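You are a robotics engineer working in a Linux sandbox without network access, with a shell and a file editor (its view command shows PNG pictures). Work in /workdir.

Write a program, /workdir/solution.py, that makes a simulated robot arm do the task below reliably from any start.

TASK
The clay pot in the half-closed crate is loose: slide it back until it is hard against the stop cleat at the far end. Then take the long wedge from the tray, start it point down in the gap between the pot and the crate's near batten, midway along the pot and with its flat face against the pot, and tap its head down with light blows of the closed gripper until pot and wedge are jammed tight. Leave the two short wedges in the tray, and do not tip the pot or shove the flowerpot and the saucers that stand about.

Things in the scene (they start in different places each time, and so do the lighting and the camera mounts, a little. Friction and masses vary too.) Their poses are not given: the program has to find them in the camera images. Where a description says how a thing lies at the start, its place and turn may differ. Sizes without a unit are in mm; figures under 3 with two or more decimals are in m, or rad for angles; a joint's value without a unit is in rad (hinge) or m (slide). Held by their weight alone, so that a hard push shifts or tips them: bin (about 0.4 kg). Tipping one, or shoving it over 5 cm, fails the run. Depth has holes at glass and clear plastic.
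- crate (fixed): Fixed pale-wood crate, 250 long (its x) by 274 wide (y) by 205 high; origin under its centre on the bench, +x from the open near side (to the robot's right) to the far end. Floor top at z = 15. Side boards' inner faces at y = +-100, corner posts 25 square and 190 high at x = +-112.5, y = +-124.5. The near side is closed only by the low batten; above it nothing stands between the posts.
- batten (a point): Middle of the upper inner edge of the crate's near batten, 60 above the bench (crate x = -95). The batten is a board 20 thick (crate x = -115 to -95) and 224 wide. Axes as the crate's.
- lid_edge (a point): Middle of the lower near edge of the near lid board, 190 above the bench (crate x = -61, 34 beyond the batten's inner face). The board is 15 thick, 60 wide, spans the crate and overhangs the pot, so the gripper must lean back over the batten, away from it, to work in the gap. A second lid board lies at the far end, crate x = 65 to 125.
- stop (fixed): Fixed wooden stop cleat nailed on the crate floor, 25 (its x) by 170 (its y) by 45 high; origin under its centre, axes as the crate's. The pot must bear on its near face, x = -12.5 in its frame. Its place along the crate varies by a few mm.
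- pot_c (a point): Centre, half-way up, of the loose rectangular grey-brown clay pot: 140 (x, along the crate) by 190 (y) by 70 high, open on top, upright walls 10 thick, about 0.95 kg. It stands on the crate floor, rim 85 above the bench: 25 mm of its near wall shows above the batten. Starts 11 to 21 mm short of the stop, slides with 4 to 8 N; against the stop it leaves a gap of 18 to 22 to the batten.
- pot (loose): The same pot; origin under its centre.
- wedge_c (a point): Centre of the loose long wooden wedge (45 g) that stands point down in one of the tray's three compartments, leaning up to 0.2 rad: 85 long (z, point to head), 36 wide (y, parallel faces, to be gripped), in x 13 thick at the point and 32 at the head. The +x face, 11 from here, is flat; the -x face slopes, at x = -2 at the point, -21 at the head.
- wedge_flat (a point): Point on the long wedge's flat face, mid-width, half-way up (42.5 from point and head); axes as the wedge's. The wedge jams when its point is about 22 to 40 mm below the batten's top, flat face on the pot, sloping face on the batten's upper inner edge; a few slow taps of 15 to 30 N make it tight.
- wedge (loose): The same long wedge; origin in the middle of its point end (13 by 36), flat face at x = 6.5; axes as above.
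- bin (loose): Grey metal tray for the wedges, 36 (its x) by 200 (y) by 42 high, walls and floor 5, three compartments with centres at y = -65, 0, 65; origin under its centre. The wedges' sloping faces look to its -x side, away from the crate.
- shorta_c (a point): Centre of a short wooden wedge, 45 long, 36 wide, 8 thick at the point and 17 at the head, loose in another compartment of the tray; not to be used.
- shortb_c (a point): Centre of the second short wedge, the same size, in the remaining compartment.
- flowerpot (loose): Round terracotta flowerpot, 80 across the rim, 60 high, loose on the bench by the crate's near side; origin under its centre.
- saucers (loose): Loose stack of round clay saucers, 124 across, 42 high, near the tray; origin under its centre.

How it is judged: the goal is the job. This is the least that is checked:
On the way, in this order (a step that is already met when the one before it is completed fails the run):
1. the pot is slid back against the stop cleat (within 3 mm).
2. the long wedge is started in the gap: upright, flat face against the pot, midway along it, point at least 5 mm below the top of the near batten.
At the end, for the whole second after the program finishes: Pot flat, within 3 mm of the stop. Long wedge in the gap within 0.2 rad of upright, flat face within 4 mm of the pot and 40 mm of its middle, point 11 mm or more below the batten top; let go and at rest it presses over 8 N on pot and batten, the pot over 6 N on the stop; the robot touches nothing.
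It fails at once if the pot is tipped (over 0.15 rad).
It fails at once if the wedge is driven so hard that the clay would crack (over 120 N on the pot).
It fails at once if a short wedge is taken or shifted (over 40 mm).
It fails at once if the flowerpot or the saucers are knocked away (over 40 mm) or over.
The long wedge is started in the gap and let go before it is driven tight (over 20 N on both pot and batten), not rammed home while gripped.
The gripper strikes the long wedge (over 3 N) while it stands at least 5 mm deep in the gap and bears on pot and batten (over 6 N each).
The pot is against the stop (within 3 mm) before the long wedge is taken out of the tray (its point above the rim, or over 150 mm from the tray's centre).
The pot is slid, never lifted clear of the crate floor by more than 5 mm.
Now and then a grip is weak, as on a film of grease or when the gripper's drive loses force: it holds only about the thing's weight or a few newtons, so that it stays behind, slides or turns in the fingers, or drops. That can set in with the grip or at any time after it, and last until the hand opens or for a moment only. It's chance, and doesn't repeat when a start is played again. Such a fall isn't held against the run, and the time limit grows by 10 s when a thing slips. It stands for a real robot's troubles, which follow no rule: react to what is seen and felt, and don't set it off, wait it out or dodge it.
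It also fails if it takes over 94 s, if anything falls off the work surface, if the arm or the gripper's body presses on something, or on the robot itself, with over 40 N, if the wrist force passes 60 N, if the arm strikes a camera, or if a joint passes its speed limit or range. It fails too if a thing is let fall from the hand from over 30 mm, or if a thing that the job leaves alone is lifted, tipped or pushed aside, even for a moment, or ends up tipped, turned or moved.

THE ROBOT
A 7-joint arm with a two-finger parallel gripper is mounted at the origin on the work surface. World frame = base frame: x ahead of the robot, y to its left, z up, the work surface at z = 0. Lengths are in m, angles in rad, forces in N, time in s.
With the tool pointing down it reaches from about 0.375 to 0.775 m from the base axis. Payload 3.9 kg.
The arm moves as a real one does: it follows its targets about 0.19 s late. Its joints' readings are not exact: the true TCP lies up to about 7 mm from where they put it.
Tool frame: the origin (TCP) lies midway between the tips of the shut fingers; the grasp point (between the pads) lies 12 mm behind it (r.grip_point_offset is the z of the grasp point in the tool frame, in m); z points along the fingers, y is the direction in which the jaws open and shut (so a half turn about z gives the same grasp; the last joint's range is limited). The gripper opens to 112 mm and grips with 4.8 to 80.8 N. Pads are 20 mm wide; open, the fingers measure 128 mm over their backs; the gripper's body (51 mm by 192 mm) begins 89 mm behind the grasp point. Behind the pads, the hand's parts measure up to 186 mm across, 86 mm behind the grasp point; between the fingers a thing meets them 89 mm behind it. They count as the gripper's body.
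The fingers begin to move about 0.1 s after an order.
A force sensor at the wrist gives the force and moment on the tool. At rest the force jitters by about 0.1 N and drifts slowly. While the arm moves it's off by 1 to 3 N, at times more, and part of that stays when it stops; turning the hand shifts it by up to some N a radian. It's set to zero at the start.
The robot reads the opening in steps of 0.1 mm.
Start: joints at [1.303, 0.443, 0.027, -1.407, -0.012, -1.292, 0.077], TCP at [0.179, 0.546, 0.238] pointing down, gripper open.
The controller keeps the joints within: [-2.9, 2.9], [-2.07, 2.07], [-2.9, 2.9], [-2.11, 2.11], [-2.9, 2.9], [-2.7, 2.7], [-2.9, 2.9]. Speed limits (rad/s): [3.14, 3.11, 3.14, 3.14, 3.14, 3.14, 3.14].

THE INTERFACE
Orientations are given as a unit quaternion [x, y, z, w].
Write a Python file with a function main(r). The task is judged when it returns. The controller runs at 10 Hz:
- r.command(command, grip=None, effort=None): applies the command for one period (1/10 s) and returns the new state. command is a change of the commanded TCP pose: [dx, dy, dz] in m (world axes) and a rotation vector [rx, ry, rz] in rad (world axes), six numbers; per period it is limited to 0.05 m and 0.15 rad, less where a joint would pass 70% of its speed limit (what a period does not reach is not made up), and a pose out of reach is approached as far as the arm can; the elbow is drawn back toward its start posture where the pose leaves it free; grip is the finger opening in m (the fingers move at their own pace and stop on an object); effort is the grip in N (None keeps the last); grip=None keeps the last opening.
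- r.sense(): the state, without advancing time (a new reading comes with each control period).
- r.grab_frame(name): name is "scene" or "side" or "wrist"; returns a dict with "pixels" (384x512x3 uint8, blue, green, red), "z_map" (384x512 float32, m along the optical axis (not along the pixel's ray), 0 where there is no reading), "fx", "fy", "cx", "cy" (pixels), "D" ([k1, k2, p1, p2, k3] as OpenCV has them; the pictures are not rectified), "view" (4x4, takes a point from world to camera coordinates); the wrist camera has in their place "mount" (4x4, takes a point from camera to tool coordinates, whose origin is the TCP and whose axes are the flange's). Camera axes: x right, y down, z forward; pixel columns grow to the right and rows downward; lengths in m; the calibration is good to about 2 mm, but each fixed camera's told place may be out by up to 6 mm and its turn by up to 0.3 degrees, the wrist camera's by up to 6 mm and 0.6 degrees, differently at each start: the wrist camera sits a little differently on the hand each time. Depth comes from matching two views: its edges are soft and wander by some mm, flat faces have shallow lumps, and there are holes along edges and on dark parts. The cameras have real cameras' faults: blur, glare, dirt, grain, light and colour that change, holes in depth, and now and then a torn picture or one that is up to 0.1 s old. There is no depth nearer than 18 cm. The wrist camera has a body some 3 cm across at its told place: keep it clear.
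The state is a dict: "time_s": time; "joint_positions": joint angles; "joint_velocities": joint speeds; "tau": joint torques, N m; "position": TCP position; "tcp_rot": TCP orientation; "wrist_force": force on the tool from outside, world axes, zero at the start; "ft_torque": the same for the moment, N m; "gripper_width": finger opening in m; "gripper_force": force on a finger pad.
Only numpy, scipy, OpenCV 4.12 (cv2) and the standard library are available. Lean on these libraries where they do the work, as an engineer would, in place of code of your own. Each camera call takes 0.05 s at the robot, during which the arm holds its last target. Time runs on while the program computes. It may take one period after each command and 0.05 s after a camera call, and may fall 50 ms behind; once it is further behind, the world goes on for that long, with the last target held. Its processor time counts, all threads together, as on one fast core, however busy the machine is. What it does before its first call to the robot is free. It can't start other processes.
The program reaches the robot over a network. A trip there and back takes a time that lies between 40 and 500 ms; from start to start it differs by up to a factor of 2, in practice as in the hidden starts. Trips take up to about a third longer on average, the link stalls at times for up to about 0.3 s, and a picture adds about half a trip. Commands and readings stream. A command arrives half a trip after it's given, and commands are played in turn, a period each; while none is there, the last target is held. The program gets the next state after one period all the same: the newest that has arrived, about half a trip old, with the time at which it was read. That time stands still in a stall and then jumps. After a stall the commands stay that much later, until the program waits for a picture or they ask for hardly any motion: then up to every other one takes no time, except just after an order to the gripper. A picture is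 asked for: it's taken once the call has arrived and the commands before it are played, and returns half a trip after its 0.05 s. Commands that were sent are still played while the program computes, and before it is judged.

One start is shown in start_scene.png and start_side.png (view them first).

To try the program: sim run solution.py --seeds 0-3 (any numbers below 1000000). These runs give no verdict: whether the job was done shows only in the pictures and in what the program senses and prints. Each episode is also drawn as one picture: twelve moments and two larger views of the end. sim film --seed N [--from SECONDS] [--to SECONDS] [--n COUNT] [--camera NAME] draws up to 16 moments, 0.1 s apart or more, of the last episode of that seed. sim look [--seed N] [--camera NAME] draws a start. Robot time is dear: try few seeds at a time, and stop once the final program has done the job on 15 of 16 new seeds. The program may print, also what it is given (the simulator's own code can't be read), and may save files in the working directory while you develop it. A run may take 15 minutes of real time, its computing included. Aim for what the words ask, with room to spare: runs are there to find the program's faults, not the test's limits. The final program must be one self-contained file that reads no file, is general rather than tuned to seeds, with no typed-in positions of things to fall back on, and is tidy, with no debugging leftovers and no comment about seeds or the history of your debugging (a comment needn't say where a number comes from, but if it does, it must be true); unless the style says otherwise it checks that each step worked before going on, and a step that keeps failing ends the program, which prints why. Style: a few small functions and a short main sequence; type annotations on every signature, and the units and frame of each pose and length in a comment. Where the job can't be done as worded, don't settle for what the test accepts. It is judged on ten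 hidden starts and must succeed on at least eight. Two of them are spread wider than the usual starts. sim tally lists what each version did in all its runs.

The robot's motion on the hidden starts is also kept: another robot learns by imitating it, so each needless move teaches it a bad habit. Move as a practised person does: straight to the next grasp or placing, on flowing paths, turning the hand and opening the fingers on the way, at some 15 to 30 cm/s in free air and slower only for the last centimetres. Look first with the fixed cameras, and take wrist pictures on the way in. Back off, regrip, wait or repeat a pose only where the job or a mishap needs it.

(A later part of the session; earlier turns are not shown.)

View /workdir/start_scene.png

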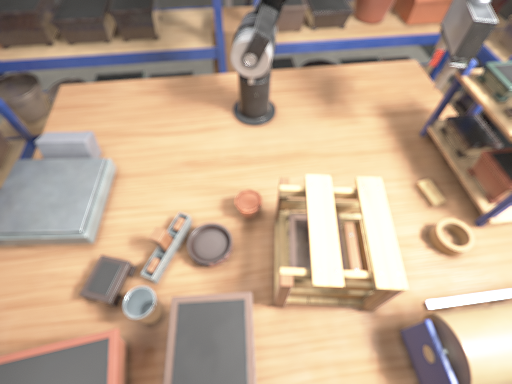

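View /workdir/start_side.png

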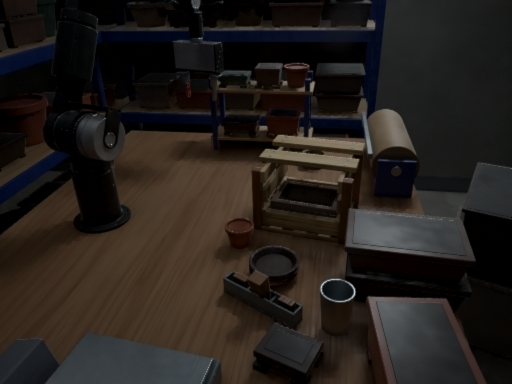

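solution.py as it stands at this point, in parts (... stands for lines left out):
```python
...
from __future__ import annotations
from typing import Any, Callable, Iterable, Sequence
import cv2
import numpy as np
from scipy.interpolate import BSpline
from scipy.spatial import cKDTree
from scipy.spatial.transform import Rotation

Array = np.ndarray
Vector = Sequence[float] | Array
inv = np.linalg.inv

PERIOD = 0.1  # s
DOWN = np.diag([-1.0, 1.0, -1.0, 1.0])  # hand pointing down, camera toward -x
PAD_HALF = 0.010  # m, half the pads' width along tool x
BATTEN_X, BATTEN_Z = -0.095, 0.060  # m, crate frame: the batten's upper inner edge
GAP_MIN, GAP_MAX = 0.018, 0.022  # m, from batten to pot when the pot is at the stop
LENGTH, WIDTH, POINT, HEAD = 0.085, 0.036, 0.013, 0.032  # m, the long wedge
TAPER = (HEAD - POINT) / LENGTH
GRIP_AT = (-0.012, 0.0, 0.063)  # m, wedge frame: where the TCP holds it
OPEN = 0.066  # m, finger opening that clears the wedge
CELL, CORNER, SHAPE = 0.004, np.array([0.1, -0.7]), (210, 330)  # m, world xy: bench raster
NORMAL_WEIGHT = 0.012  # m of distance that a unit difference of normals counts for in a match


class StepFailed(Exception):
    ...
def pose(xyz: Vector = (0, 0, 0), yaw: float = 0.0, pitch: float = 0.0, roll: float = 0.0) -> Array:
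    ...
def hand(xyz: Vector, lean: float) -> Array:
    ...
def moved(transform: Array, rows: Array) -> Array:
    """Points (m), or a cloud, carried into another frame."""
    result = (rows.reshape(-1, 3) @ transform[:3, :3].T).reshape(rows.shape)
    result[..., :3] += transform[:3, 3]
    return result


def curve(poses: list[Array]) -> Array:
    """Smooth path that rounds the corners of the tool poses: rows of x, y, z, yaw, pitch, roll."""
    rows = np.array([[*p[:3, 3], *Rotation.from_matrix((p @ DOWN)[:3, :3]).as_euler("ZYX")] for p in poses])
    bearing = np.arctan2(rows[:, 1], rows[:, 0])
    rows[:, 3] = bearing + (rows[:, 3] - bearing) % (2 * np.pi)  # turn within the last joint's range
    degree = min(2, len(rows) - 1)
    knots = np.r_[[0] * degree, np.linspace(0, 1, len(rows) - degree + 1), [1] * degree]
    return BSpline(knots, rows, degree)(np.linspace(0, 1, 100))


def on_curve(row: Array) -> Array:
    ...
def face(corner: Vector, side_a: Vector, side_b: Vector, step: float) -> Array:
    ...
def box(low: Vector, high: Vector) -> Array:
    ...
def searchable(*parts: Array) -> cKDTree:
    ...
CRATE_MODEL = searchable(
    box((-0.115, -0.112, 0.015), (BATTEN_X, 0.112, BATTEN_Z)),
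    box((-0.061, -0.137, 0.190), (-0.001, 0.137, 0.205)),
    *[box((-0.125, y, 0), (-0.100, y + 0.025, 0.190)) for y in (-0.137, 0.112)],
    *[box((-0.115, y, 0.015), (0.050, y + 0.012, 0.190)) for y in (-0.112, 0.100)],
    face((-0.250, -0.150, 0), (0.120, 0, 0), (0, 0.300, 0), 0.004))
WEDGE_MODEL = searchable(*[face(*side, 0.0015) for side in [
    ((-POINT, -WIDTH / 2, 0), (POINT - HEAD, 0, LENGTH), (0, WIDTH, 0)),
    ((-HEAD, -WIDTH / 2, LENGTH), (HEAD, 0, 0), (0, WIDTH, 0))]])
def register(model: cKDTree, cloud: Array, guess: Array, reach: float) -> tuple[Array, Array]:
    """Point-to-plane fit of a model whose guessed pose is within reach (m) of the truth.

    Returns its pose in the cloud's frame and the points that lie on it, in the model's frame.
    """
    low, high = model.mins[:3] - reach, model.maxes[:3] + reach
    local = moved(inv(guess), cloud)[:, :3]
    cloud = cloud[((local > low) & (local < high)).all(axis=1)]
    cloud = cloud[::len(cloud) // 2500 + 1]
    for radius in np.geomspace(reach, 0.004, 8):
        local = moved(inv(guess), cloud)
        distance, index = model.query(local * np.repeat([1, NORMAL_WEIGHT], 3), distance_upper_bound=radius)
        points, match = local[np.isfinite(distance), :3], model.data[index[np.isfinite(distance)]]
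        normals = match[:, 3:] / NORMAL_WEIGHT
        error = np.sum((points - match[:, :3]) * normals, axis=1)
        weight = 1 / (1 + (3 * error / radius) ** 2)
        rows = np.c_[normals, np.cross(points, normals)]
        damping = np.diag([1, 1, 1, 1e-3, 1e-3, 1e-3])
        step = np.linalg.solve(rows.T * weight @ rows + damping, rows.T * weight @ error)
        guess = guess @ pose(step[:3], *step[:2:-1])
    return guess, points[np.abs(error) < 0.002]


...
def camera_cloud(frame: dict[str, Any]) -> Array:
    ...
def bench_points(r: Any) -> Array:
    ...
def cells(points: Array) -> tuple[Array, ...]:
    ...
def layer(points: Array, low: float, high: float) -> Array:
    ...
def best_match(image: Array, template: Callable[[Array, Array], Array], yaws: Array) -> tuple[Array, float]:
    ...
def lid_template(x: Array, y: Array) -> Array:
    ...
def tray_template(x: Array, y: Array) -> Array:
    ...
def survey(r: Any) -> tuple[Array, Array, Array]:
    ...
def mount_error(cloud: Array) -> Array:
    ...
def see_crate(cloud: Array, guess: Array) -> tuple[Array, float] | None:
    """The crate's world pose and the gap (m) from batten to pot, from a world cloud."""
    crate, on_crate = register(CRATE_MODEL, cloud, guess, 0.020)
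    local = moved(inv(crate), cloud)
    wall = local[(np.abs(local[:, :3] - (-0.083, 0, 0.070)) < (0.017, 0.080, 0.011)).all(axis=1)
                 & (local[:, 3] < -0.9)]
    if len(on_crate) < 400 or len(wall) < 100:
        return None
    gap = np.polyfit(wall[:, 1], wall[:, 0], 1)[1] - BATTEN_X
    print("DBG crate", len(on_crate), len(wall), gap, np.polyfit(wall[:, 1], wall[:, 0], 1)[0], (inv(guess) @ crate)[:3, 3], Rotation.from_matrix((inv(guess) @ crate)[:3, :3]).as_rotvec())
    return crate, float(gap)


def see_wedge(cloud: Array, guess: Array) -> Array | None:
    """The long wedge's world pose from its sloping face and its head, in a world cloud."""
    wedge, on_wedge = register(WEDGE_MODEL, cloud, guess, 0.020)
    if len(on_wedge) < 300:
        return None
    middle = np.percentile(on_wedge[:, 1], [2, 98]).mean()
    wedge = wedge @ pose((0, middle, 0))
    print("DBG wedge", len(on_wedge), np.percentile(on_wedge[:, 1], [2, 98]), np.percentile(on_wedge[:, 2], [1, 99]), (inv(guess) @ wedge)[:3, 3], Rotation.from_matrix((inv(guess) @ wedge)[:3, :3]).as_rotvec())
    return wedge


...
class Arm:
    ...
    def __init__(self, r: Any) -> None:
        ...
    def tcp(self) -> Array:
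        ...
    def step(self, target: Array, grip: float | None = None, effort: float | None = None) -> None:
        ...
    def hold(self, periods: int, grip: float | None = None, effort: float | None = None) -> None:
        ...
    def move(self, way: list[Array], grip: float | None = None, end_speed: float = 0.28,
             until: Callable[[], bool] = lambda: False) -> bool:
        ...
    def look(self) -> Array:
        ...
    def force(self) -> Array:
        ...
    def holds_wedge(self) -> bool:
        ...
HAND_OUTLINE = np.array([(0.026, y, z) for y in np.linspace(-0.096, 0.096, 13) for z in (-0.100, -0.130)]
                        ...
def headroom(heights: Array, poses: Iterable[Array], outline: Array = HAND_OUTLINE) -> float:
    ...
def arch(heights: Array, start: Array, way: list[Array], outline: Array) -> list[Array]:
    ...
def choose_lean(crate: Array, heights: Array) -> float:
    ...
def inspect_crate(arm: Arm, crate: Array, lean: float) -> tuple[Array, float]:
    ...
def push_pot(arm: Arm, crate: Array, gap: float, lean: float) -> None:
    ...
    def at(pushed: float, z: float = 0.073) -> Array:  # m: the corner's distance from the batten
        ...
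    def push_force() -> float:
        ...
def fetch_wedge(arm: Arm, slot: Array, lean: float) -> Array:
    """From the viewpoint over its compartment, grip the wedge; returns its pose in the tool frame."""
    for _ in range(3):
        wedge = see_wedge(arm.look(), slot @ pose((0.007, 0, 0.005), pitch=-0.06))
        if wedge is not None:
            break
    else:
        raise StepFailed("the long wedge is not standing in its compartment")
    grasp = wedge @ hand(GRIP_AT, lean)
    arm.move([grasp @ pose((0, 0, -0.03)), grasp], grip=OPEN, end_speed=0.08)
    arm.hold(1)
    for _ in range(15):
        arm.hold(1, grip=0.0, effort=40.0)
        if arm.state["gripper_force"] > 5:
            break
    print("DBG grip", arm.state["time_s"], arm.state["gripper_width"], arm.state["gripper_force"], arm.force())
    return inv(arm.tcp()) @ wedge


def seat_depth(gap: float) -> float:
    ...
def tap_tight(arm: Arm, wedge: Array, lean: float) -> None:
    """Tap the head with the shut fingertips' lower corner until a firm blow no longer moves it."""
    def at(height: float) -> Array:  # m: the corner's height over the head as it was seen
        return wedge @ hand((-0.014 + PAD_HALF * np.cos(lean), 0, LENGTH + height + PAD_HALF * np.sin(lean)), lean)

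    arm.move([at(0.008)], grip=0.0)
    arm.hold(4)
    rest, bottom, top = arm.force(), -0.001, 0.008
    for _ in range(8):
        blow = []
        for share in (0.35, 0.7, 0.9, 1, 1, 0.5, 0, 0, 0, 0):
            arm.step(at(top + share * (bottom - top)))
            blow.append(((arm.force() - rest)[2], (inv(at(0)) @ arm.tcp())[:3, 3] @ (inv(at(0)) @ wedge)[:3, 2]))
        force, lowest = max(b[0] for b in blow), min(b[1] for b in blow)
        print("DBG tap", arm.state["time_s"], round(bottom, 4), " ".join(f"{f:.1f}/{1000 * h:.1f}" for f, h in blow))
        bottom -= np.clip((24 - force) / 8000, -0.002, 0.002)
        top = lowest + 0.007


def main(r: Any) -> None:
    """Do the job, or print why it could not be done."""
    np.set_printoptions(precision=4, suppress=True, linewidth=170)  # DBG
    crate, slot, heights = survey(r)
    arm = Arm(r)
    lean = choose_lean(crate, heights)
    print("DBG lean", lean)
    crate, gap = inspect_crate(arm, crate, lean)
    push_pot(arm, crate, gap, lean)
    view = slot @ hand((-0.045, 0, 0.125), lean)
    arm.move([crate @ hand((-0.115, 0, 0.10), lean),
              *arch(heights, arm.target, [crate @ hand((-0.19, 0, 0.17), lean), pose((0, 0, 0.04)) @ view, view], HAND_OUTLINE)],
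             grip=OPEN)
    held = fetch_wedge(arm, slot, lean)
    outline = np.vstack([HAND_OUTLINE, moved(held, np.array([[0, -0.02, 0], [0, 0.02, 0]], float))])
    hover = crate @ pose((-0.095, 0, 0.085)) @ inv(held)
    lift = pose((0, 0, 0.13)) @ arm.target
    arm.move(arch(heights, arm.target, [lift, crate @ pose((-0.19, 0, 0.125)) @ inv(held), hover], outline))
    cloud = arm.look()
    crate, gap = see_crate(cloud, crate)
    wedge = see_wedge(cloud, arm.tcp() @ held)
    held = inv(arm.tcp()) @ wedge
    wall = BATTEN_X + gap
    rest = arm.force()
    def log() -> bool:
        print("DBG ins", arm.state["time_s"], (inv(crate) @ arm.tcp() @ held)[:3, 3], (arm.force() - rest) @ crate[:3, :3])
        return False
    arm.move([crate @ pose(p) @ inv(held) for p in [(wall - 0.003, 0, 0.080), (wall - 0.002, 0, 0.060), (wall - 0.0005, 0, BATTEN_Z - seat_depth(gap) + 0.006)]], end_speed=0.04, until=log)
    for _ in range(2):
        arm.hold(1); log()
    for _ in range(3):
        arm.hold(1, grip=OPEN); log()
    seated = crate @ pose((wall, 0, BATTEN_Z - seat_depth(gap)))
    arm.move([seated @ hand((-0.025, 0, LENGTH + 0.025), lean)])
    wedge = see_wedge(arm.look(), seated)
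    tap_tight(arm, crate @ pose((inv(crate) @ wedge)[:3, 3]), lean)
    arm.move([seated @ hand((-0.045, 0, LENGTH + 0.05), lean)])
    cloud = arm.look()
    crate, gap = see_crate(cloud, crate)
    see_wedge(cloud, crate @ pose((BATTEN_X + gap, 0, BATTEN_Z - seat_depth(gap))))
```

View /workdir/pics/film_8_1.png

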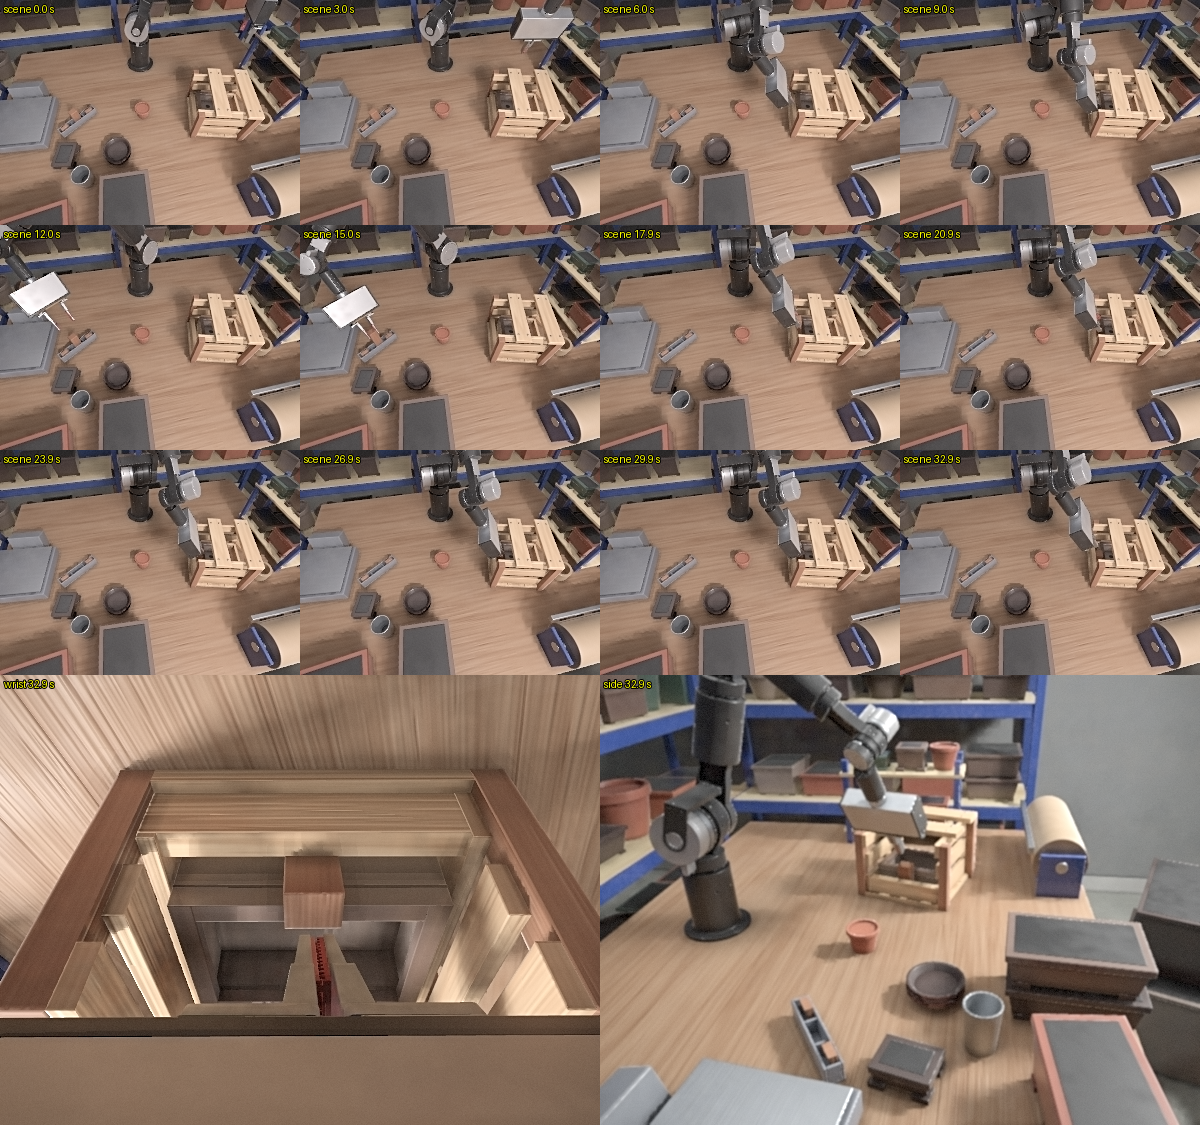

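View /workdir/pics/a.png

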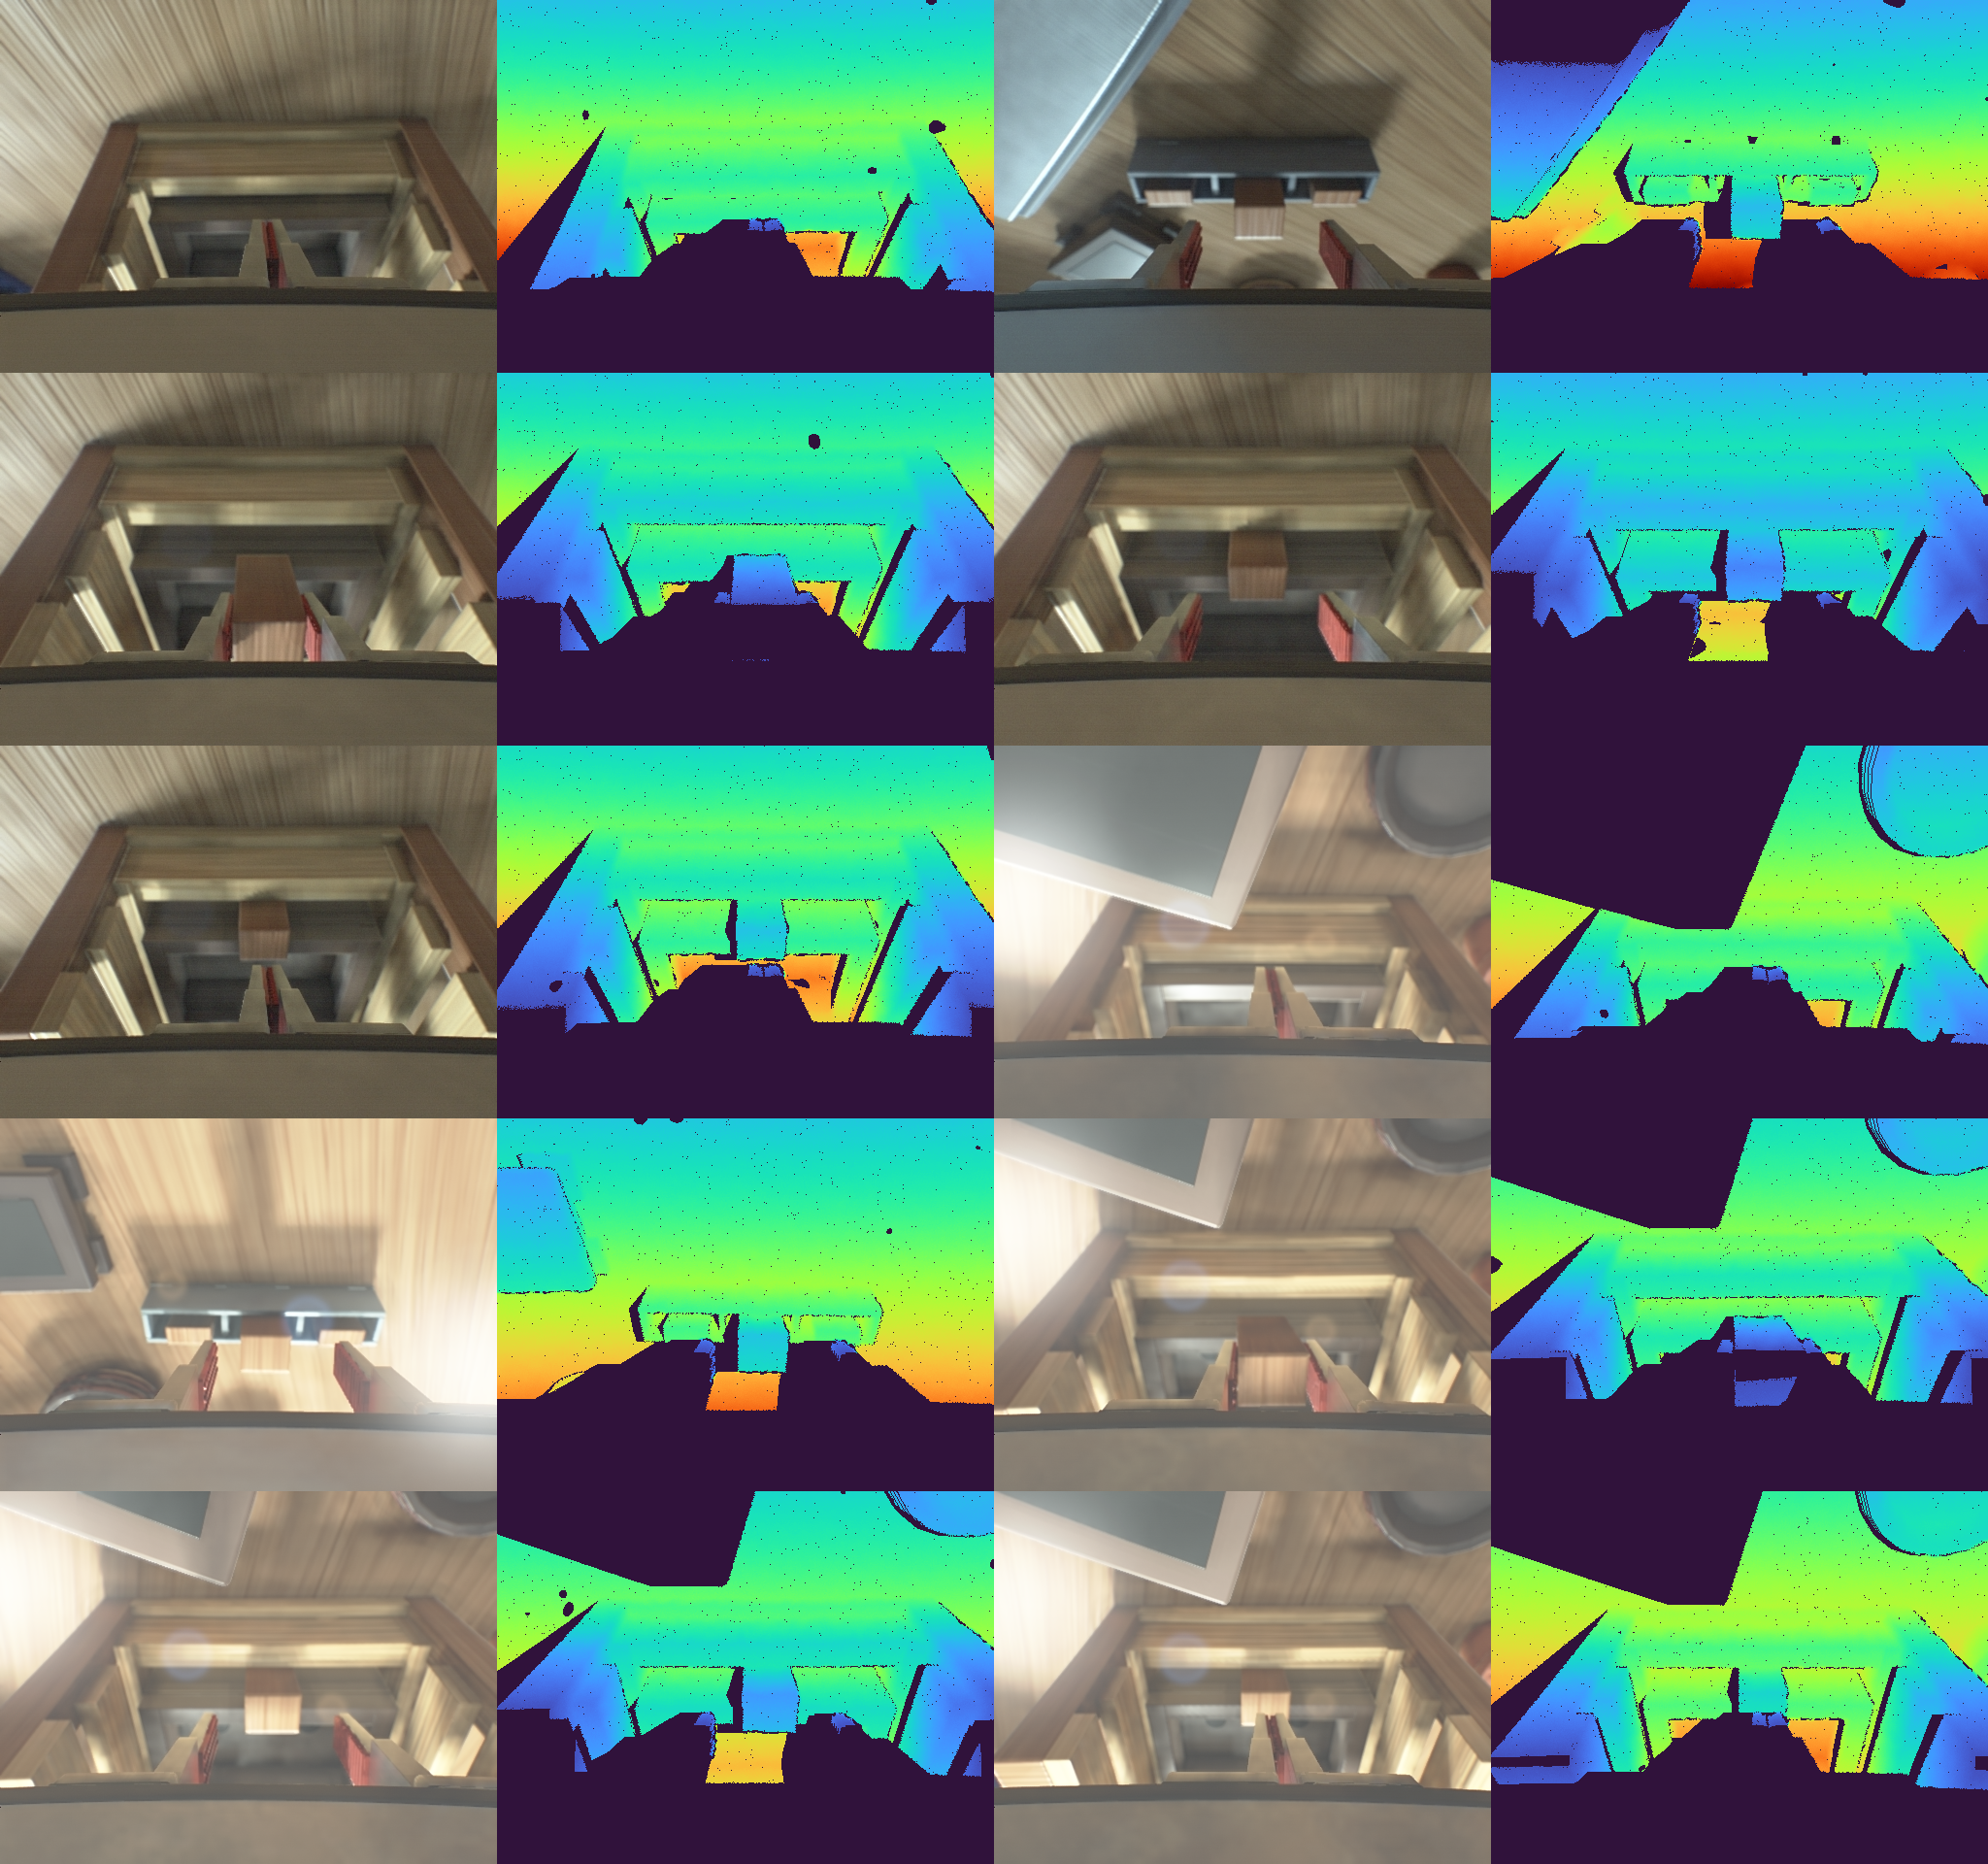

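```bash
cd /workdir; python3 - <<'E'
s=open('solution.py').read()
def rep(a,b):
    global s
    assert s.count(a)==1,a
    s=s.replace(a,b)
rep("GRIP_AT = (-0.012, 0.0, 0.063)","GRIP_AT = (-0.012, 0.0, 0.065)")
rep('''def curve(poses''','''def within(rows: Array, frame: Array, low: Vector, high: Vector) -> Array:
    """The points (m), or the part of a cloud, inside a box whose corners are given in a frame."""
    local = moved(inv(frame), rows[:, :3])
    return rows[((local > low) & (local < high)).all(axis=1)]


def curve(poses''')
rep('''    low, high = model.mins[:3] - reach, model.maxes[:3] + reach
    local = moved(inv(guess), cloud)[:, :3]
    cloud = cloud[((local > low) & (local < high)).all(axis=1)]
''','''    cloud = within(cloud, guess, model.mins[:3] - reach, model.maxes[:3] + reach)
''')
rep('''    local = moved(inv(crate), cloud)
    wall = local[(np.abs(local[:, :3] - (-0.083, 0, 0.070)) < (0.017, 0.080, 0.011)).all(axis=1)
                 & (local[:, 3] < -0.9)]
''','''    wall = moved(inv(crate), within(cloud, crate, (-0.100, -0.085, 0.062), (-0.065, 0.085, 0.081)))
    wall = wall[(wall[:, 3] < -0.9) & (np.abs(wall[:, 1]) > 0.035)]
''')
rep("register(WEDGE_MODEL, cloud, guess, 0.020)\n    if len(on_wedge) < 300","register(WEDGE_MODEL, cloud, guess, 0.035)\n    if len(on_wedge) < 200")
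rep("see_wedge(arm.look(), slot @ pose((0.007, 0, 0.005), pitch=-0.06))","see_wedge(within(arm.look(), slot, (-0.05, -0.045, 0.057), (0.04, 0.045, 0.105)), slot @ pose((0.007, 0, 0.005), pitch=-0.1))")
rep("pose((-0.095, 0, 0.085))","pose((-0.100, 0, 0.095))")
rep('''    lift = pose((0, 0, 0.13)) @ arm.target
    arm.move(arch(heights, arm.target, [lift, crate @ pose((-0.19, 0, 0.125)) @ inv(held), hover], outline))
''','''    lift = [arm.target @ held @ pose((0, 0, z)) @ inv(held) for z in (0.02, 0.11)]
    if not arm.move([lift[0], *arch(heights, lift[0], [lift[1], crate @ pose((-0.19, 0, 0.125)) @ inv(held), hover], outline)], until=lambda: not arm.holds_wedge()):
        print("DBG LOST", arm.state); arm.hold(10); r.grab_frame("scene"); r.grab_frame("side"); arm.look(); return
''')
rep("wedge = see_wedge(cloud, arm.tcp() @ held)","wedge = see_wedge(within(within(cloud, crate, (-0.2, -0.1, 0.091), (-0.065, 0.1, 0.22)), arm.tcp(), (-0.05, -0.016, -0.05), (0.08, 0.016, 0.1)), arm.tcp() @ held)")
rep("[(wall - 0.003, 0, 0.080), (wall - 0.002, 0, 0.060)","[(wall - 0.005, 0, 0.088), (wall - 0.003, 0, 0.062)")
rep("wedge = see_wedge(arm.look(), seated)","wedge = see_wedge(within(arm.look(), crate, (-0.14, -0.028, 0.066), (wall - 0.004, 0.028, 0.15)), seated)")
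rep("arm.move([seated @ hand((-0.045, 0, LENGTH + 0.05), lean)])","arm.move([seated @ hand((-0.012, 0, LENGTH + 0.04), lean)])")
rep("    see_wedge(cloud, crate @ pose((BATTEN_X + gap, 0, BATTEN_Z - seat_depth(gap))))","""    wedge = see_wedge(within(cloud, crate, (-0.14, -0.028, 0.066), (wall - 0.004, 0.028, 0.15)), crate @ pose((BATTEN_X + gap, 0, BATTEN_Z - seat_depth(gap))))
    if PULL:
        arm.hold(6, grip=OPEN)
        arm.move([wedge @ hand(GRIP_AT, lean)], end_speed=0.05); arm.hold(5); rest = arm.force()
        arm.hold(8, grip=0.0, effort=60.)
        for i in range(25):
            arm.step(pose((0, 0, 0.0005)) @ arm.target); print("DBG pull", (inv(crate) @ arm.tcp())[:3, 3], (arm.force() - rest) @ crate[:3, :3])
""")
rep("PERIOD = 0.1","PULL = True\nPERIOD = 0.1")
rep("rest, bottom, top = arm.force(), -0.001, 0.008","rest, bottom, top, last = arm.force(), -0.004, 0.008, np.inf")
rep('''        bottom -= np.clip((24 - force) / 8000, -0.002, 0.002)
        top = lowest + 0.007
''','''        if force > 23 and last - lowest < 0.0004:
            return
        bottom -= np.clip((27 - force) / 5000, -0.003, 0.003)
        top, last = lowest + 0.009, lowest if force > 15 else np.inf
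''')
open('solution.py','w').write(s)
E
cat solution.py rec.py > dev.py; sim run dev.py --seeds 3-5 | grep -v -e 'DBG push' -e 'DBG look'
```

```text
seed 3: ran (31.33 s, 0.68 s of it while the program computed)
  peaks (forces smoothed over 0.04 s; joint_speed as a share of its limit): {'wrist_N': 28.61, 'joint_speed': 0.29}
  printed:
    DBG survey 0.8437195420265198 1.9086859226226807 {-0.065: np.int64(0), 0.0: np.int64(236), 0.065: np.int64(0)} [0.494 0.058] 1.600000000000001 [ 0.506 -0.29 ] 1.76
    DBG lean 0.6
    DBG tips 66 0.01099848768994215 [-0.0068  0.0061] -0.008489997946703834
    DBG crate 955 2374 0.0021149507702493964 0.003442184934321009 [ 0.0047  0.0008 -0.0027] [-0.0076  0.0017  0.0054]
    DBG wedge 2166 [-0.0191  0.0113] [0.0544 0.0862] [ 0.0036 -0.0039  0.001 ] [-0.0224 -0.0068  0.0117]
    DBG grip 12.6917 0.036084000000000005 39.71089046666748 [-0.5731 -1.5506  0.0874]
    DBG crate 1045 2196 0.018192572839714566 0.0019196621637075021 [ 0.0004 -0.0021  0.0029] [-0.0049  0.0033 -0.0019]
    DBG wedge 1837 [-0.0138  0.0162] [0.0044 0.0856] [0.0015 0.0012 0.0013] [0.031  0.0025 0.0301]
    DBG ins 15.3583 [-0.0994  0.0025  0.0935] [-0.0589  0.0534  0.0123]
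    DBG ins 15.4583 [-0.0993  0.0025  0.0935] [-0.098   0.0305 -0.0897]
    DBG ins 15.5583 [-0.0993  0.0026  0.0934] [-0.188  -0.0806  0.0042]
    DBG ins 15.6583 [-0.0986  0.0023  0.093 ] [-0.207  -0.6059  0.3799]
    DBG ins 15.7667 [-0.0956  0.0017  0.0916] [-0.4034 -0.4393 -0.2743]
    DBG ins 15.8583 [-0.0906  0.0008  0.0886] [-0.2437  0.3154 -0.351 ]
    DBG ins 15.9583 [-0.085   0.0003  0.0825] [ 0.0579 -0.4997 -0.3642]
    DBG ins 16.0667 [-0.0823 -0.0009  0.0761] [ 0.1151  1.0513 -0.9885]
    DBG ins 16.1583 [-0.0812 -0.0014  0.0703] [ 0.3475  0.0237 -0.29  ]
    DBG ins 16.2583 [-0.0803 -0.0009  0.064 ] [ 0.2384 -0.1542  0.5735]
    DBG ins 16.3583 [-0.0796 -0.0006  0.0588] [-0.4858  0.135  -0.0885]
    DBG ins 16.4583 [-0.079  -0.0004  0.0545] [-0.1736  0.291   0.0651]
    DBG ins 16.5667 [-0.0784 -0.0002  0.0502] [ 0.0306 -0.2041  0.0978]
    DBG ins 16.6667 [-0.0779 -0.0001  0.0467] [-0.2233  0.2964  0.1328]
    DBG ins 16.7667 [-0.0778 -0.      0.0443] [-0.8817  0.1181 -0.0928]
    DBG ins 16.8667 [-0.0778 -0.0001  0.0434] [-0.9721  0.2216 -0.1622]
    DBG wedge 1769 [-0.0165  0.0143] [0.0315 0.086 ] [-0.0005 -0.0011 -0.0007] [-0.0205 -0.0066  0.0081]
    DBG tap 20.1167 -0.004 0.0/10.6 0.4/10.4 0.2/9.8 0.2/8.2 0.2/4.9 0.1/1.2 9.1/-1.1 13.8/-1.6 14.0/-1.6 8.7/-1.5
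    DBG tap 21.1167 -0.0066 -0.2/0.0 -0.4/2.7 -0.2/5.2 -0.5/5.9 -0.5/5.5 0.5/3.4 -0.2/-0.6 21.8/-2.3 20.6/-2.2 7.4/-1.8
    DBG tap 22.1167 -0.0077 0.1/0.7 -0.0/3.2 0.4/5.2 0.0/5.7 0.5/5.3 1.3/2.6 0.3/-1.2 28.0/-2.7 27.1/-2.6 9.4/-2.0
    DBG tap 23.125 -0.0075 -0.4/0.1 0.1/2.4 0.6/4.6 0.4/5.0 0.3/4.9 0.9/2.8 0.2/-1.2 28.4/-2.7 28.1/-2.7 8.3/-2.0
    DBG crate 1107 2271 0.01827591027985663 0.0016995247795779777 [-0.001  -0.0001  0.001 ] [-0.0009 -0.0022 -0.0006]
    DBG wedge 1604 [-0.0168  0.0138] [0.0339 0.0861] [-0.0005 -0.0015 -0.0031] [-0.0288  0.0107 -0.011 ]
    DBG pull [-0.0891  0.0009  0.0988] [-1.2942  4.4442  9.6054]
    DBG pull [-0.0891  0.0009  0.0988] [-1.3498  4.4074  9.6205]
    DBG pull [-0.0891  0.0009  0.0988] [-1.4978  4.3663  9.504 ]
    DBG pull [-0.0891  0.0009  0.0988] [-1.3799  4.4186  9.6035]
    DBG pull [-0.0892  0.0009  0.0988] [-1.4539  4.44    9.6408]
    DBG pull [-0.0891  0.0009  0.0988] [-1.6447  3.6126  8.5658]
    DBG pull [-0.0891  0.0009  0.0988] [-1.7264  3.6189  8.5819]
    DBG pull [-0.0891  0.0009  0.0988] [-2.0362  2.7728  7.5011]
    DBG pull [-0.0891  0.001   0.0989] [-2.3612  1.9172  6.4467]
    DBG pull [-0.0891  0.001   0.0989] [-2.5694  1.1324  5.3684]
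    DBG pull [-0.0891  0.001   0.0989] [-2.7975  0.4807  4.6861]
    DBG pull [-0.0891  0.001   0.0989] [-3.2726 -1.3143  2.7804]
    DBG pull [-0.0891  0.001   0.0989] [-3.9058 -4.0894 -1.0654]
    DBG pull [-0.0889  0.0012  0.0998] [-1.6979 -3.2227 -5.3371]
    DBG pull [-0.0889  0.0013  0.1018] [-8.1566  0.4897 -2.0064]
    DBG pull [-0.0889  0.0011  0.1028] [-6.8451  0.0981 -2.1693]
    DBG pull [-0.0889  0.001   0.1035] [-7.1722 -0.015  -2.1834]
    DBG pull [-0.0889  0.0009  0.1039] [-7.2883  0.0121 -2.1273]
    DBG pull [-0.0889  0.0009  0.1044] [-7.3475  0.3015 -2.3992]
    DBG pull [-0.0889  0.0008  0.1049] [-7.4905  0.3948 -2.1243]
    DBG pull [-0.0889  0.0008  0.1054] [-7.5037  0.3259 -1.9697]
    DBG pull [-0.0888  0.0007  0.106 ] [-7.645   0.3117 -2.2256]
    DBG pull [-0.0889  0.0007  0.1064] [-7.7906  0.1108 -2.184 ]
    DBG pull [-0.0888  0.0006  0.1069] [-7.4308 -0.2898 -2.0073]
    DBG pull [-0.0888  0.0007  0.1074] [-7.2087 -0.0179 -2.2155]
    data/r02f1dba6.pkl
seed 4: ran (34.12 s, 0.62 s of it while the program computed)
  peaks (forces smoothed over 0.04 s; joint_speed as a share of its limit): {'wrist_N': 30.91, 'joint_speed': 0.22}
  printed:
    DBG survey 0.8840156197547913 1.8381375074386597 {-0.065: np.int64(0), 0.0: np.int64(174), 0.065: np.int64(0)} [0.574 0.114] 1.3000000000000007 [ 0.422 -0.31 ] 1.84
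    DBG lean 0.6
    DBG tips 129 0.011342118637802212 [-0.0067  0.0065] -0.00023048559487997685
    DBG crate 1158 1942 0.0022868976058526974 -0.003746052978690356 [ 0.009  -0.0015 -0.0035] [-0.0082 -0.0006  0.0094]
    DBG wedge 1874 [-0.0208  0.0076] [0.0549 0.0862] [ 0.0046 -0.0066  0.0004] [ 0.0059 -0.0099  0.0038]
    DBG grip 14.9917 0.035836 40.001538740471005 [2.9911 1.5428 1.2366]
    DBG crate 1237 2037 0.020391556516397888 -0.0004787585523685145 [ 0.0027 -0.0025  0.0045] [-0.0066 -0.0016  0.0001]
    DBG wedge 2134 [-0.0153  0.0145] [0.0045 0.0856] [ 0.0017 -0.0004  0.0015] [-0.0032 -0.0056 -0.0062]
    DBG ins 18.05 [-0.1002  0.0009  0.0942] [-0.3298 -0.0161  0.1902]
    DBG ins 18.15 [-0.1006  0.0009  0.094 ] [-0.1545 -0.0276  0.1491]
    DBG ins 18.25 [-0.1007  0.0012  0.0933] [-0.4517 -0.0865 -0.3167]
    DBG ins 18.35 [-0.1006  0.0013  0.0928] [-0.6809  0.1043 -0.2812]
    DBG ins 18.4417 [-0.0994  0.0008  0.0923] [-0.8149 -0.3739  0.4941]
    DBG ins 18.55 [-0.0949  0.0005  0.0903] [-1.0224  0.6036  0.3644]
    DBG ins 18.65 [-0.0885 -0.0003  0.0851] [0.2343 0.5143 0.6688]
    DBG ins 18.75 [-0.0836 -0.0005  0.0753] [ 0.1512 -0.0247  0.375 ]
    DBG ins 18.85 [-0.0799  0.0002  0.0645] [ 0.0731 -0.0123 -1.3221]
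    DBG ins 18.95 [-0.0782  0.0005  0.0564] [-0.3955 -0.1586 -0.3993]
    DBG ins 19.05 [-0.0774  0.0002  0.0512] [-0.2195  0.1293 -0.3324]
    DBG ins 19.15 [-0.0769 -0.0001  0.0471] [-0.0657 -0.2329 -0.0239]
    DBG ins 19.25 [-0.0767 -0.0003  0.0432] [-1.4956  0.4049  0.1153]
    DBG ins 19.3417 [-0.0767 -0.0005  0.0396] [-2.8403 -0.0515  0.8794]
    DBG ins 19.4417 [-0.0767 -0.0005  0.036 ] [-4.914   0.8264  0.6641]
    DBG ins 19.55 [-0.0766 -0.0006  0.0338] [-6.7052  0.2381  1.1111]
    DBG wedge 1513 [-0.0155  0.0152] [0.0406 0.086 ] [-0.003  -0.0001 -0.0005] [0.0078 0.0085 0.0033]
    DBG tap 22.7417 -0.004 0.4/10.8 1.1/9.4 0.7/8.8 1.0/8.4 0.6/6.4 0.2/3.2 7.0/-0.2 16.2/-1.2 18.2/-1.4 18.3/-1.4
    DBG tap 23.7417 -0.0057 3.6/-0.7 0.2/1.1 1.0/3.6 0.9/5.7 1.1/5.8 1.2/5.4 0.8/3.0 0.6/-0.5 19.6/-1.5 18.4/-1.5
    DBG tap 24.7333 -0.0072 1.6/-0.5 0.4/1.9 1.0/4.2 1.0/5.8 0.4/5.8 0.7/5.1 0.5/2.0 23.6/-1.8 28.0/-2.1 27.8/-2.1
    DBG tap 25.7333 -0.007 0.9/-0.8 0.3/1.7 0.4/4.0 0.9/5.6 0.4/5.6 0.5/5.1 0.4/1.7 17.4/-1.9 29.0/-2.2 29.0/-2.2
    DBG crate 1174 2330 0.020590929566297475 0.001001046900107925 [-0.0021 -0.0001  0.0005] [ 0.0005 -0.0013 -0.0001]
    DBG wedge 1422 [-0.0162  0.0151] [0.0425 0.086 ] [-0.0007 -0.0006 -0.0017] [ 0.0006  0.0089 -0.0025]
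    DBG pull [-0.0864 -0.0001  0.0899] [-4.4407  4.6293 11.8607]
    DBG pull [-0.0864 -0.0001  0.0899] [-4.3773  4.6139 11.7908]
    DBG pull [-0.0864 -0.0001  0.0899] [-3.3215  5.0052 10.3706]
    DBG pull [-0.0864 -0.0001  0.0899] [-3.0993  5.4149  8.9201]
    DBG pull [-0.0864 -0.0001  0.09  ] [-3.1094  5.7246  8.517 ]
    DBG pull [-0.0864 -0.0001  0.0899] [-3.0768  5.7428  8.3298]
    DBG pull [-0.0864 -0.0001  0.0899] [-3.1208  5.8333  8.1909]
    DBG pull [-0.0864 -0.0001  0.09  ] [-3.3101  5.5037  7.9634]
    DBG pull [-0.0864 -0.0001  0.09  ] [-2.9822  4.9429  6.976 ]
    DBG pull [-0.0864 -0.0001  0.09  ] [-2.8867  3.8374  5.9172]
    DBG pull [-0.0864 -0.0001  0.09  ] [-2.7046  2.7581  4.8942]
    DBG pull [-0.0864 -0.0001  0.09  ] [-2.7165  2.3787  4.7804]
    DBG pull [-0.0864 -0.0001  0.09  ] [-1.188  -0.9513  2.7262]
    DBG pull [-0.0863 -0.0001  0.0903] [ 2.0855 -3.2604 -5.2593]
    DBG pull [-0.0864  0.0005  0.0914] [-1.2771 -1.8926 -1.8738]
    DBG pull [-0.0864  0.0014  0.0932] [-2.6365  0.3544 -0.6883]
    DBG pull [-0.0864  0.0007  0.0947] [-2.2635  0.3441 -0.2705]
    DBG pull [-0.0864 -0.      0.0959] [-2.1618  0.2251 -0.6893]
    DBG pull [-0.0864 -0.0004  0.0967] [-2.228  -0.1042 -0.6848]
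    DBG pull [-0.0864 -0.0006  0.0973] [-1.9799 -0.3631 -0.3011]
    DBG pull [-0.0863 -0.0007  0.0979] [-2.1285  0.2082 -0.7457]
    DBG pull [-0.0864 -0.0008  0.0984] [-2.0517 -0.0325 -0.5076]
    DBG pull [-0.0863 -0.0008  0.099 ] [-1.9664 -0.1225 -0.7331]
    DBG pull [-0.0863 -0.0008  0.0994] [-1.7665 -0.0809 -0.8597]
    DBG pull [-0.0864 -0.0009  0.1   ] [-1.8701  0.1945 -1.0281]
    data/r8fb33832.pkl
seed 5: ran (32.6 s, 0.71 s of it while the program computed)
  peaks (forces smoothed over 0.04 s; joint_speed as a share of its limit): {'wrist_N': 30.76, 'joint_speed': 0.26}
  printed:
    DBG survey 0.8499756455421448 1.919821858406067 {-0.065: np.int64(252), 0.0: np.int64(0), 0.065: np.int64(0)} [0.542 0.23 ] 1.4000000000000008 [ 0.51 -0.23] 1.6
    DBG lean 0.6
    DBG tips 99 0.014912764152969465 [-0.0053  0.0069] -0.004882918769239929
    DBG crate 1360 1900 0.0013646204181650273 -0.0018433271632693796 [ 0.0061  0.0056 -0.0032] [-0.0006  0.0047  0.0254]
    DBG wedge 1961 [-0.021   0.0091] [0.0546 0.0863] [ 0.0059 -0.006   0.0006] [-0.0119 -0.0103 -0.0349]
    DBG grip 13.5 0.03596 39.999666782434254 [ 1.9696 -5.3215 -0.4297]
    DBG crate 1217 2089 0.017996711052976094 0.0012576910841182534 [ 0.0009 -0.0012  0.002 ] [-0.0024 -0.0025 -0.0043]
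    DBG wedge 1843 [-0.0157  0.0146] [0.0051 0.0855] [ 0.0016 -0.0005  0.0009] [-0.0091 -0.0051  0.0171]
    DBG ins 16.6167 [-0.0992  0.0002  0.0946] [ 0.139  -0.0321  0.1772]
    DBG ins 16.7167 [-0.0992  0.0003  0.0945] [0.1994 0.0092 0.2809]
    DBG ins 16.8167 [-0.0992  0.0003  0.0945] [0.0722 0.0494 0.3942]
    DBG ins 16.9167 [-0.0988 -0.0001  0.0943] [-0.242  -0.0494  0.3567]
    DBG ins 17.0167 [-0.0967 -0.0009  0.0936] [0.1366 0.1853 1.1923]
    DBG ins 17.1167 [-0.092  -0.0013  0.0908] [-0.4623 -0.1418  0.6667]
    DBG ins 17.2167 [-0.0859 -0.0008  0.0844] [ 0.4737 -0.6493  0.1578]
    DBG ins 17.3167 [-0.082   0.      0.0757] [-0.0253  0.9172  1.3577]
    DBG ins 17.4167 [-0.0805  0.0004  0.0681] [0.2779 0.5829 0.4753]
    DBG ins 17.5167 [-0.08    0.0003  0.063 ] [-0.0692  0.084   0.4244]
    DBG ins 17.6167 [-0.0796 -0.      0.0592] [0.0384 0.6817 0.2216]
    DBG ins 17.7167 [-0.0792 -0.0002  0.0557] [ 0.0288  0.1093 -0.087 ]
    DBG ins 17.8083 [-0.0787 -0.0002  0.0524] [ 0.1043  0.7245 -0.2094]
    DBG ins 17.9167 [-0.0782 -0.0001  0.0485] [-0.1477 -0.2627 -0.0983]
    DBG ins 18.0167 [-0.0778  0.      0.0457] [ 0.3572 -0.085   0.2602]
    DBG ins 18.1167 [-0.0777  0.0001  0.0444] [-0.0126  0.0791  0.1051]
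    DBG wedge 1748 [-0.0137  0.0171] [0.0289 0.086 ] [-0.0011  0.0017  0.0008] [ 0.0125 -0.0015  0.0033]
    DBG tap 21.3167 -0.004 -0.2/10.2 0.2/9.3 0.2/8.9 0.5/8.3 -0.4/5.4 0.6/1.7 10.5/-0.8 16.3/-1.3 17.4/-1.4 14.3/-1.4
    DBG tap 22.3167 -0.0059 0.6/-0.4 0.2/1.8 0.7/4.4 0.4/5.6 0.4/5.6 0.7/4.4 0.7/1.1 18.0/-1.7 18.7/-1.7 11.0/-1.5
    DBG tap 23.3167 -0.0076 0.6/0.3 0.0/2.8 0.5/5.1 -0.1/5.8 0.2/5.8 0.7/4.1 -0.2/-0.6 29.6/-2.3 28.8/-2.3 12.8/-1.8
    DBG tap 24.3167 -0.0071 0.4/0.2 0.4/2.5 0.1/4.8 -0.1/5.6 -0.3/5.6 0.7/4.1 0.7/0.1 28.0/-2.3 29.1/-2.3 18.5/-2.0
    DBG crate 1119 2221 0.017971090017344357 0.000486105575794859 [ 0.0002 -0.0009  0.0026] [-0.0039  0.      0.0026]
    DBG wedge 1575 [-0.0136  0.0169] [0.0329 0.0862] [-0.0005  0.0017 -0.004 ] [-0.0055  0.0126  0.0075]
    DBG pull [-0.0887  0.0019  0.0993] [-0.002   1.0106  2.5875]
    DBG pull [-0.0887  0.0019  0.0993] [0.0411 0.928  2.6613]
    DBG pull [-0.0887  0.0019  0.0993] [0.0389 1.0188 2.4967]
    DBG pull [-0.0887  0.0019  0.0993] [-2.6692  1.2535  3.5714]
    DBG pull [-0.0887  0.0019  0.0993] [-2.9998  1.1971  3.6617]
    DBG pull [-0.0887  0.0019  0.0993] [-3.0417  1.1336  3.617 ]
    DBG pull [-0.0887  0.0019  0.0993] [-2.9545  1.2295  3.5816]
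    DBG pull [-0.0887  0.0019  0.0993] [-3.0336  1.2552  3.6005]
    DBG pull [-0.0887  0.0019  0.0993] [-2.8913 -0.088   2.2978]
    DBG pull [-0.0887  0.002   0.0993] [-1.6141 -2.8221  0.4224]
    DBG pull [-0.0887  0.002   0.0994] [ 2.4852 -5.889  -4.8293]
    DBG pull [-0.0887  0.0022  0.0999] [ 1.7087 -4.7937 -4.4865]
    DBG pull [-0.0888  0.0027  0.1005] [ 0.0697 -3.2905 -2.2867]
    DBG pull [-0.0887  0.0038  0.1017] [-2.2127  0.0336 -0.8549]
    DBG pull [-0.0887  0.0036  0.103 ] [-2.5347  0.1892 -0.8118]
    DBG pull [-0.0887  0.0029  0.1042] [-2.2557  0.3217 -0.9397]
    DBG pull [-0.0887  0.0024  0.1051] [-2.4803  0.3138 -0.9837]
    DBG pull [-0.0887  0.0021  0.1058] [-2.5315  0.1656 -1.0397]
    DBG pull [-0.0886  0.0019  0.1064] [-2.836   0.0481 -1.1725]
    DBG pull [-0.0887  0.0017  0.107 ] [-2.995  -0.1294 -1.2573]
    DBG pull [-0.0888  0.0017  0.1076] [-0.2777 -0.076  -0.4578]
    DBG pull [-0.0888  0.0016  0.1083] [ 0.7746 -0.2458 -0.4048]
    DBG pull [-0.089   0.0014  0.1088] [ 0.4208 -0.179  -0.4064]
    DBG pull [-0.0892  0.0014  0.1092] [ 0.2265  0.0038 -0.7445]
    DBG pull [-0.089   0.0016  0.1096] [ 0.3071 -0.2781 -0.5838]
    data/r35f06e98.pkl
seed 3 drawn, picture: /workdir/pics/film_11_3.png
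seed 4 drawn, picture: /workdir/pics/film_11_4.png
seed 5 drawn, picture: /workdir/pics/film_11_5.png
3 run
```

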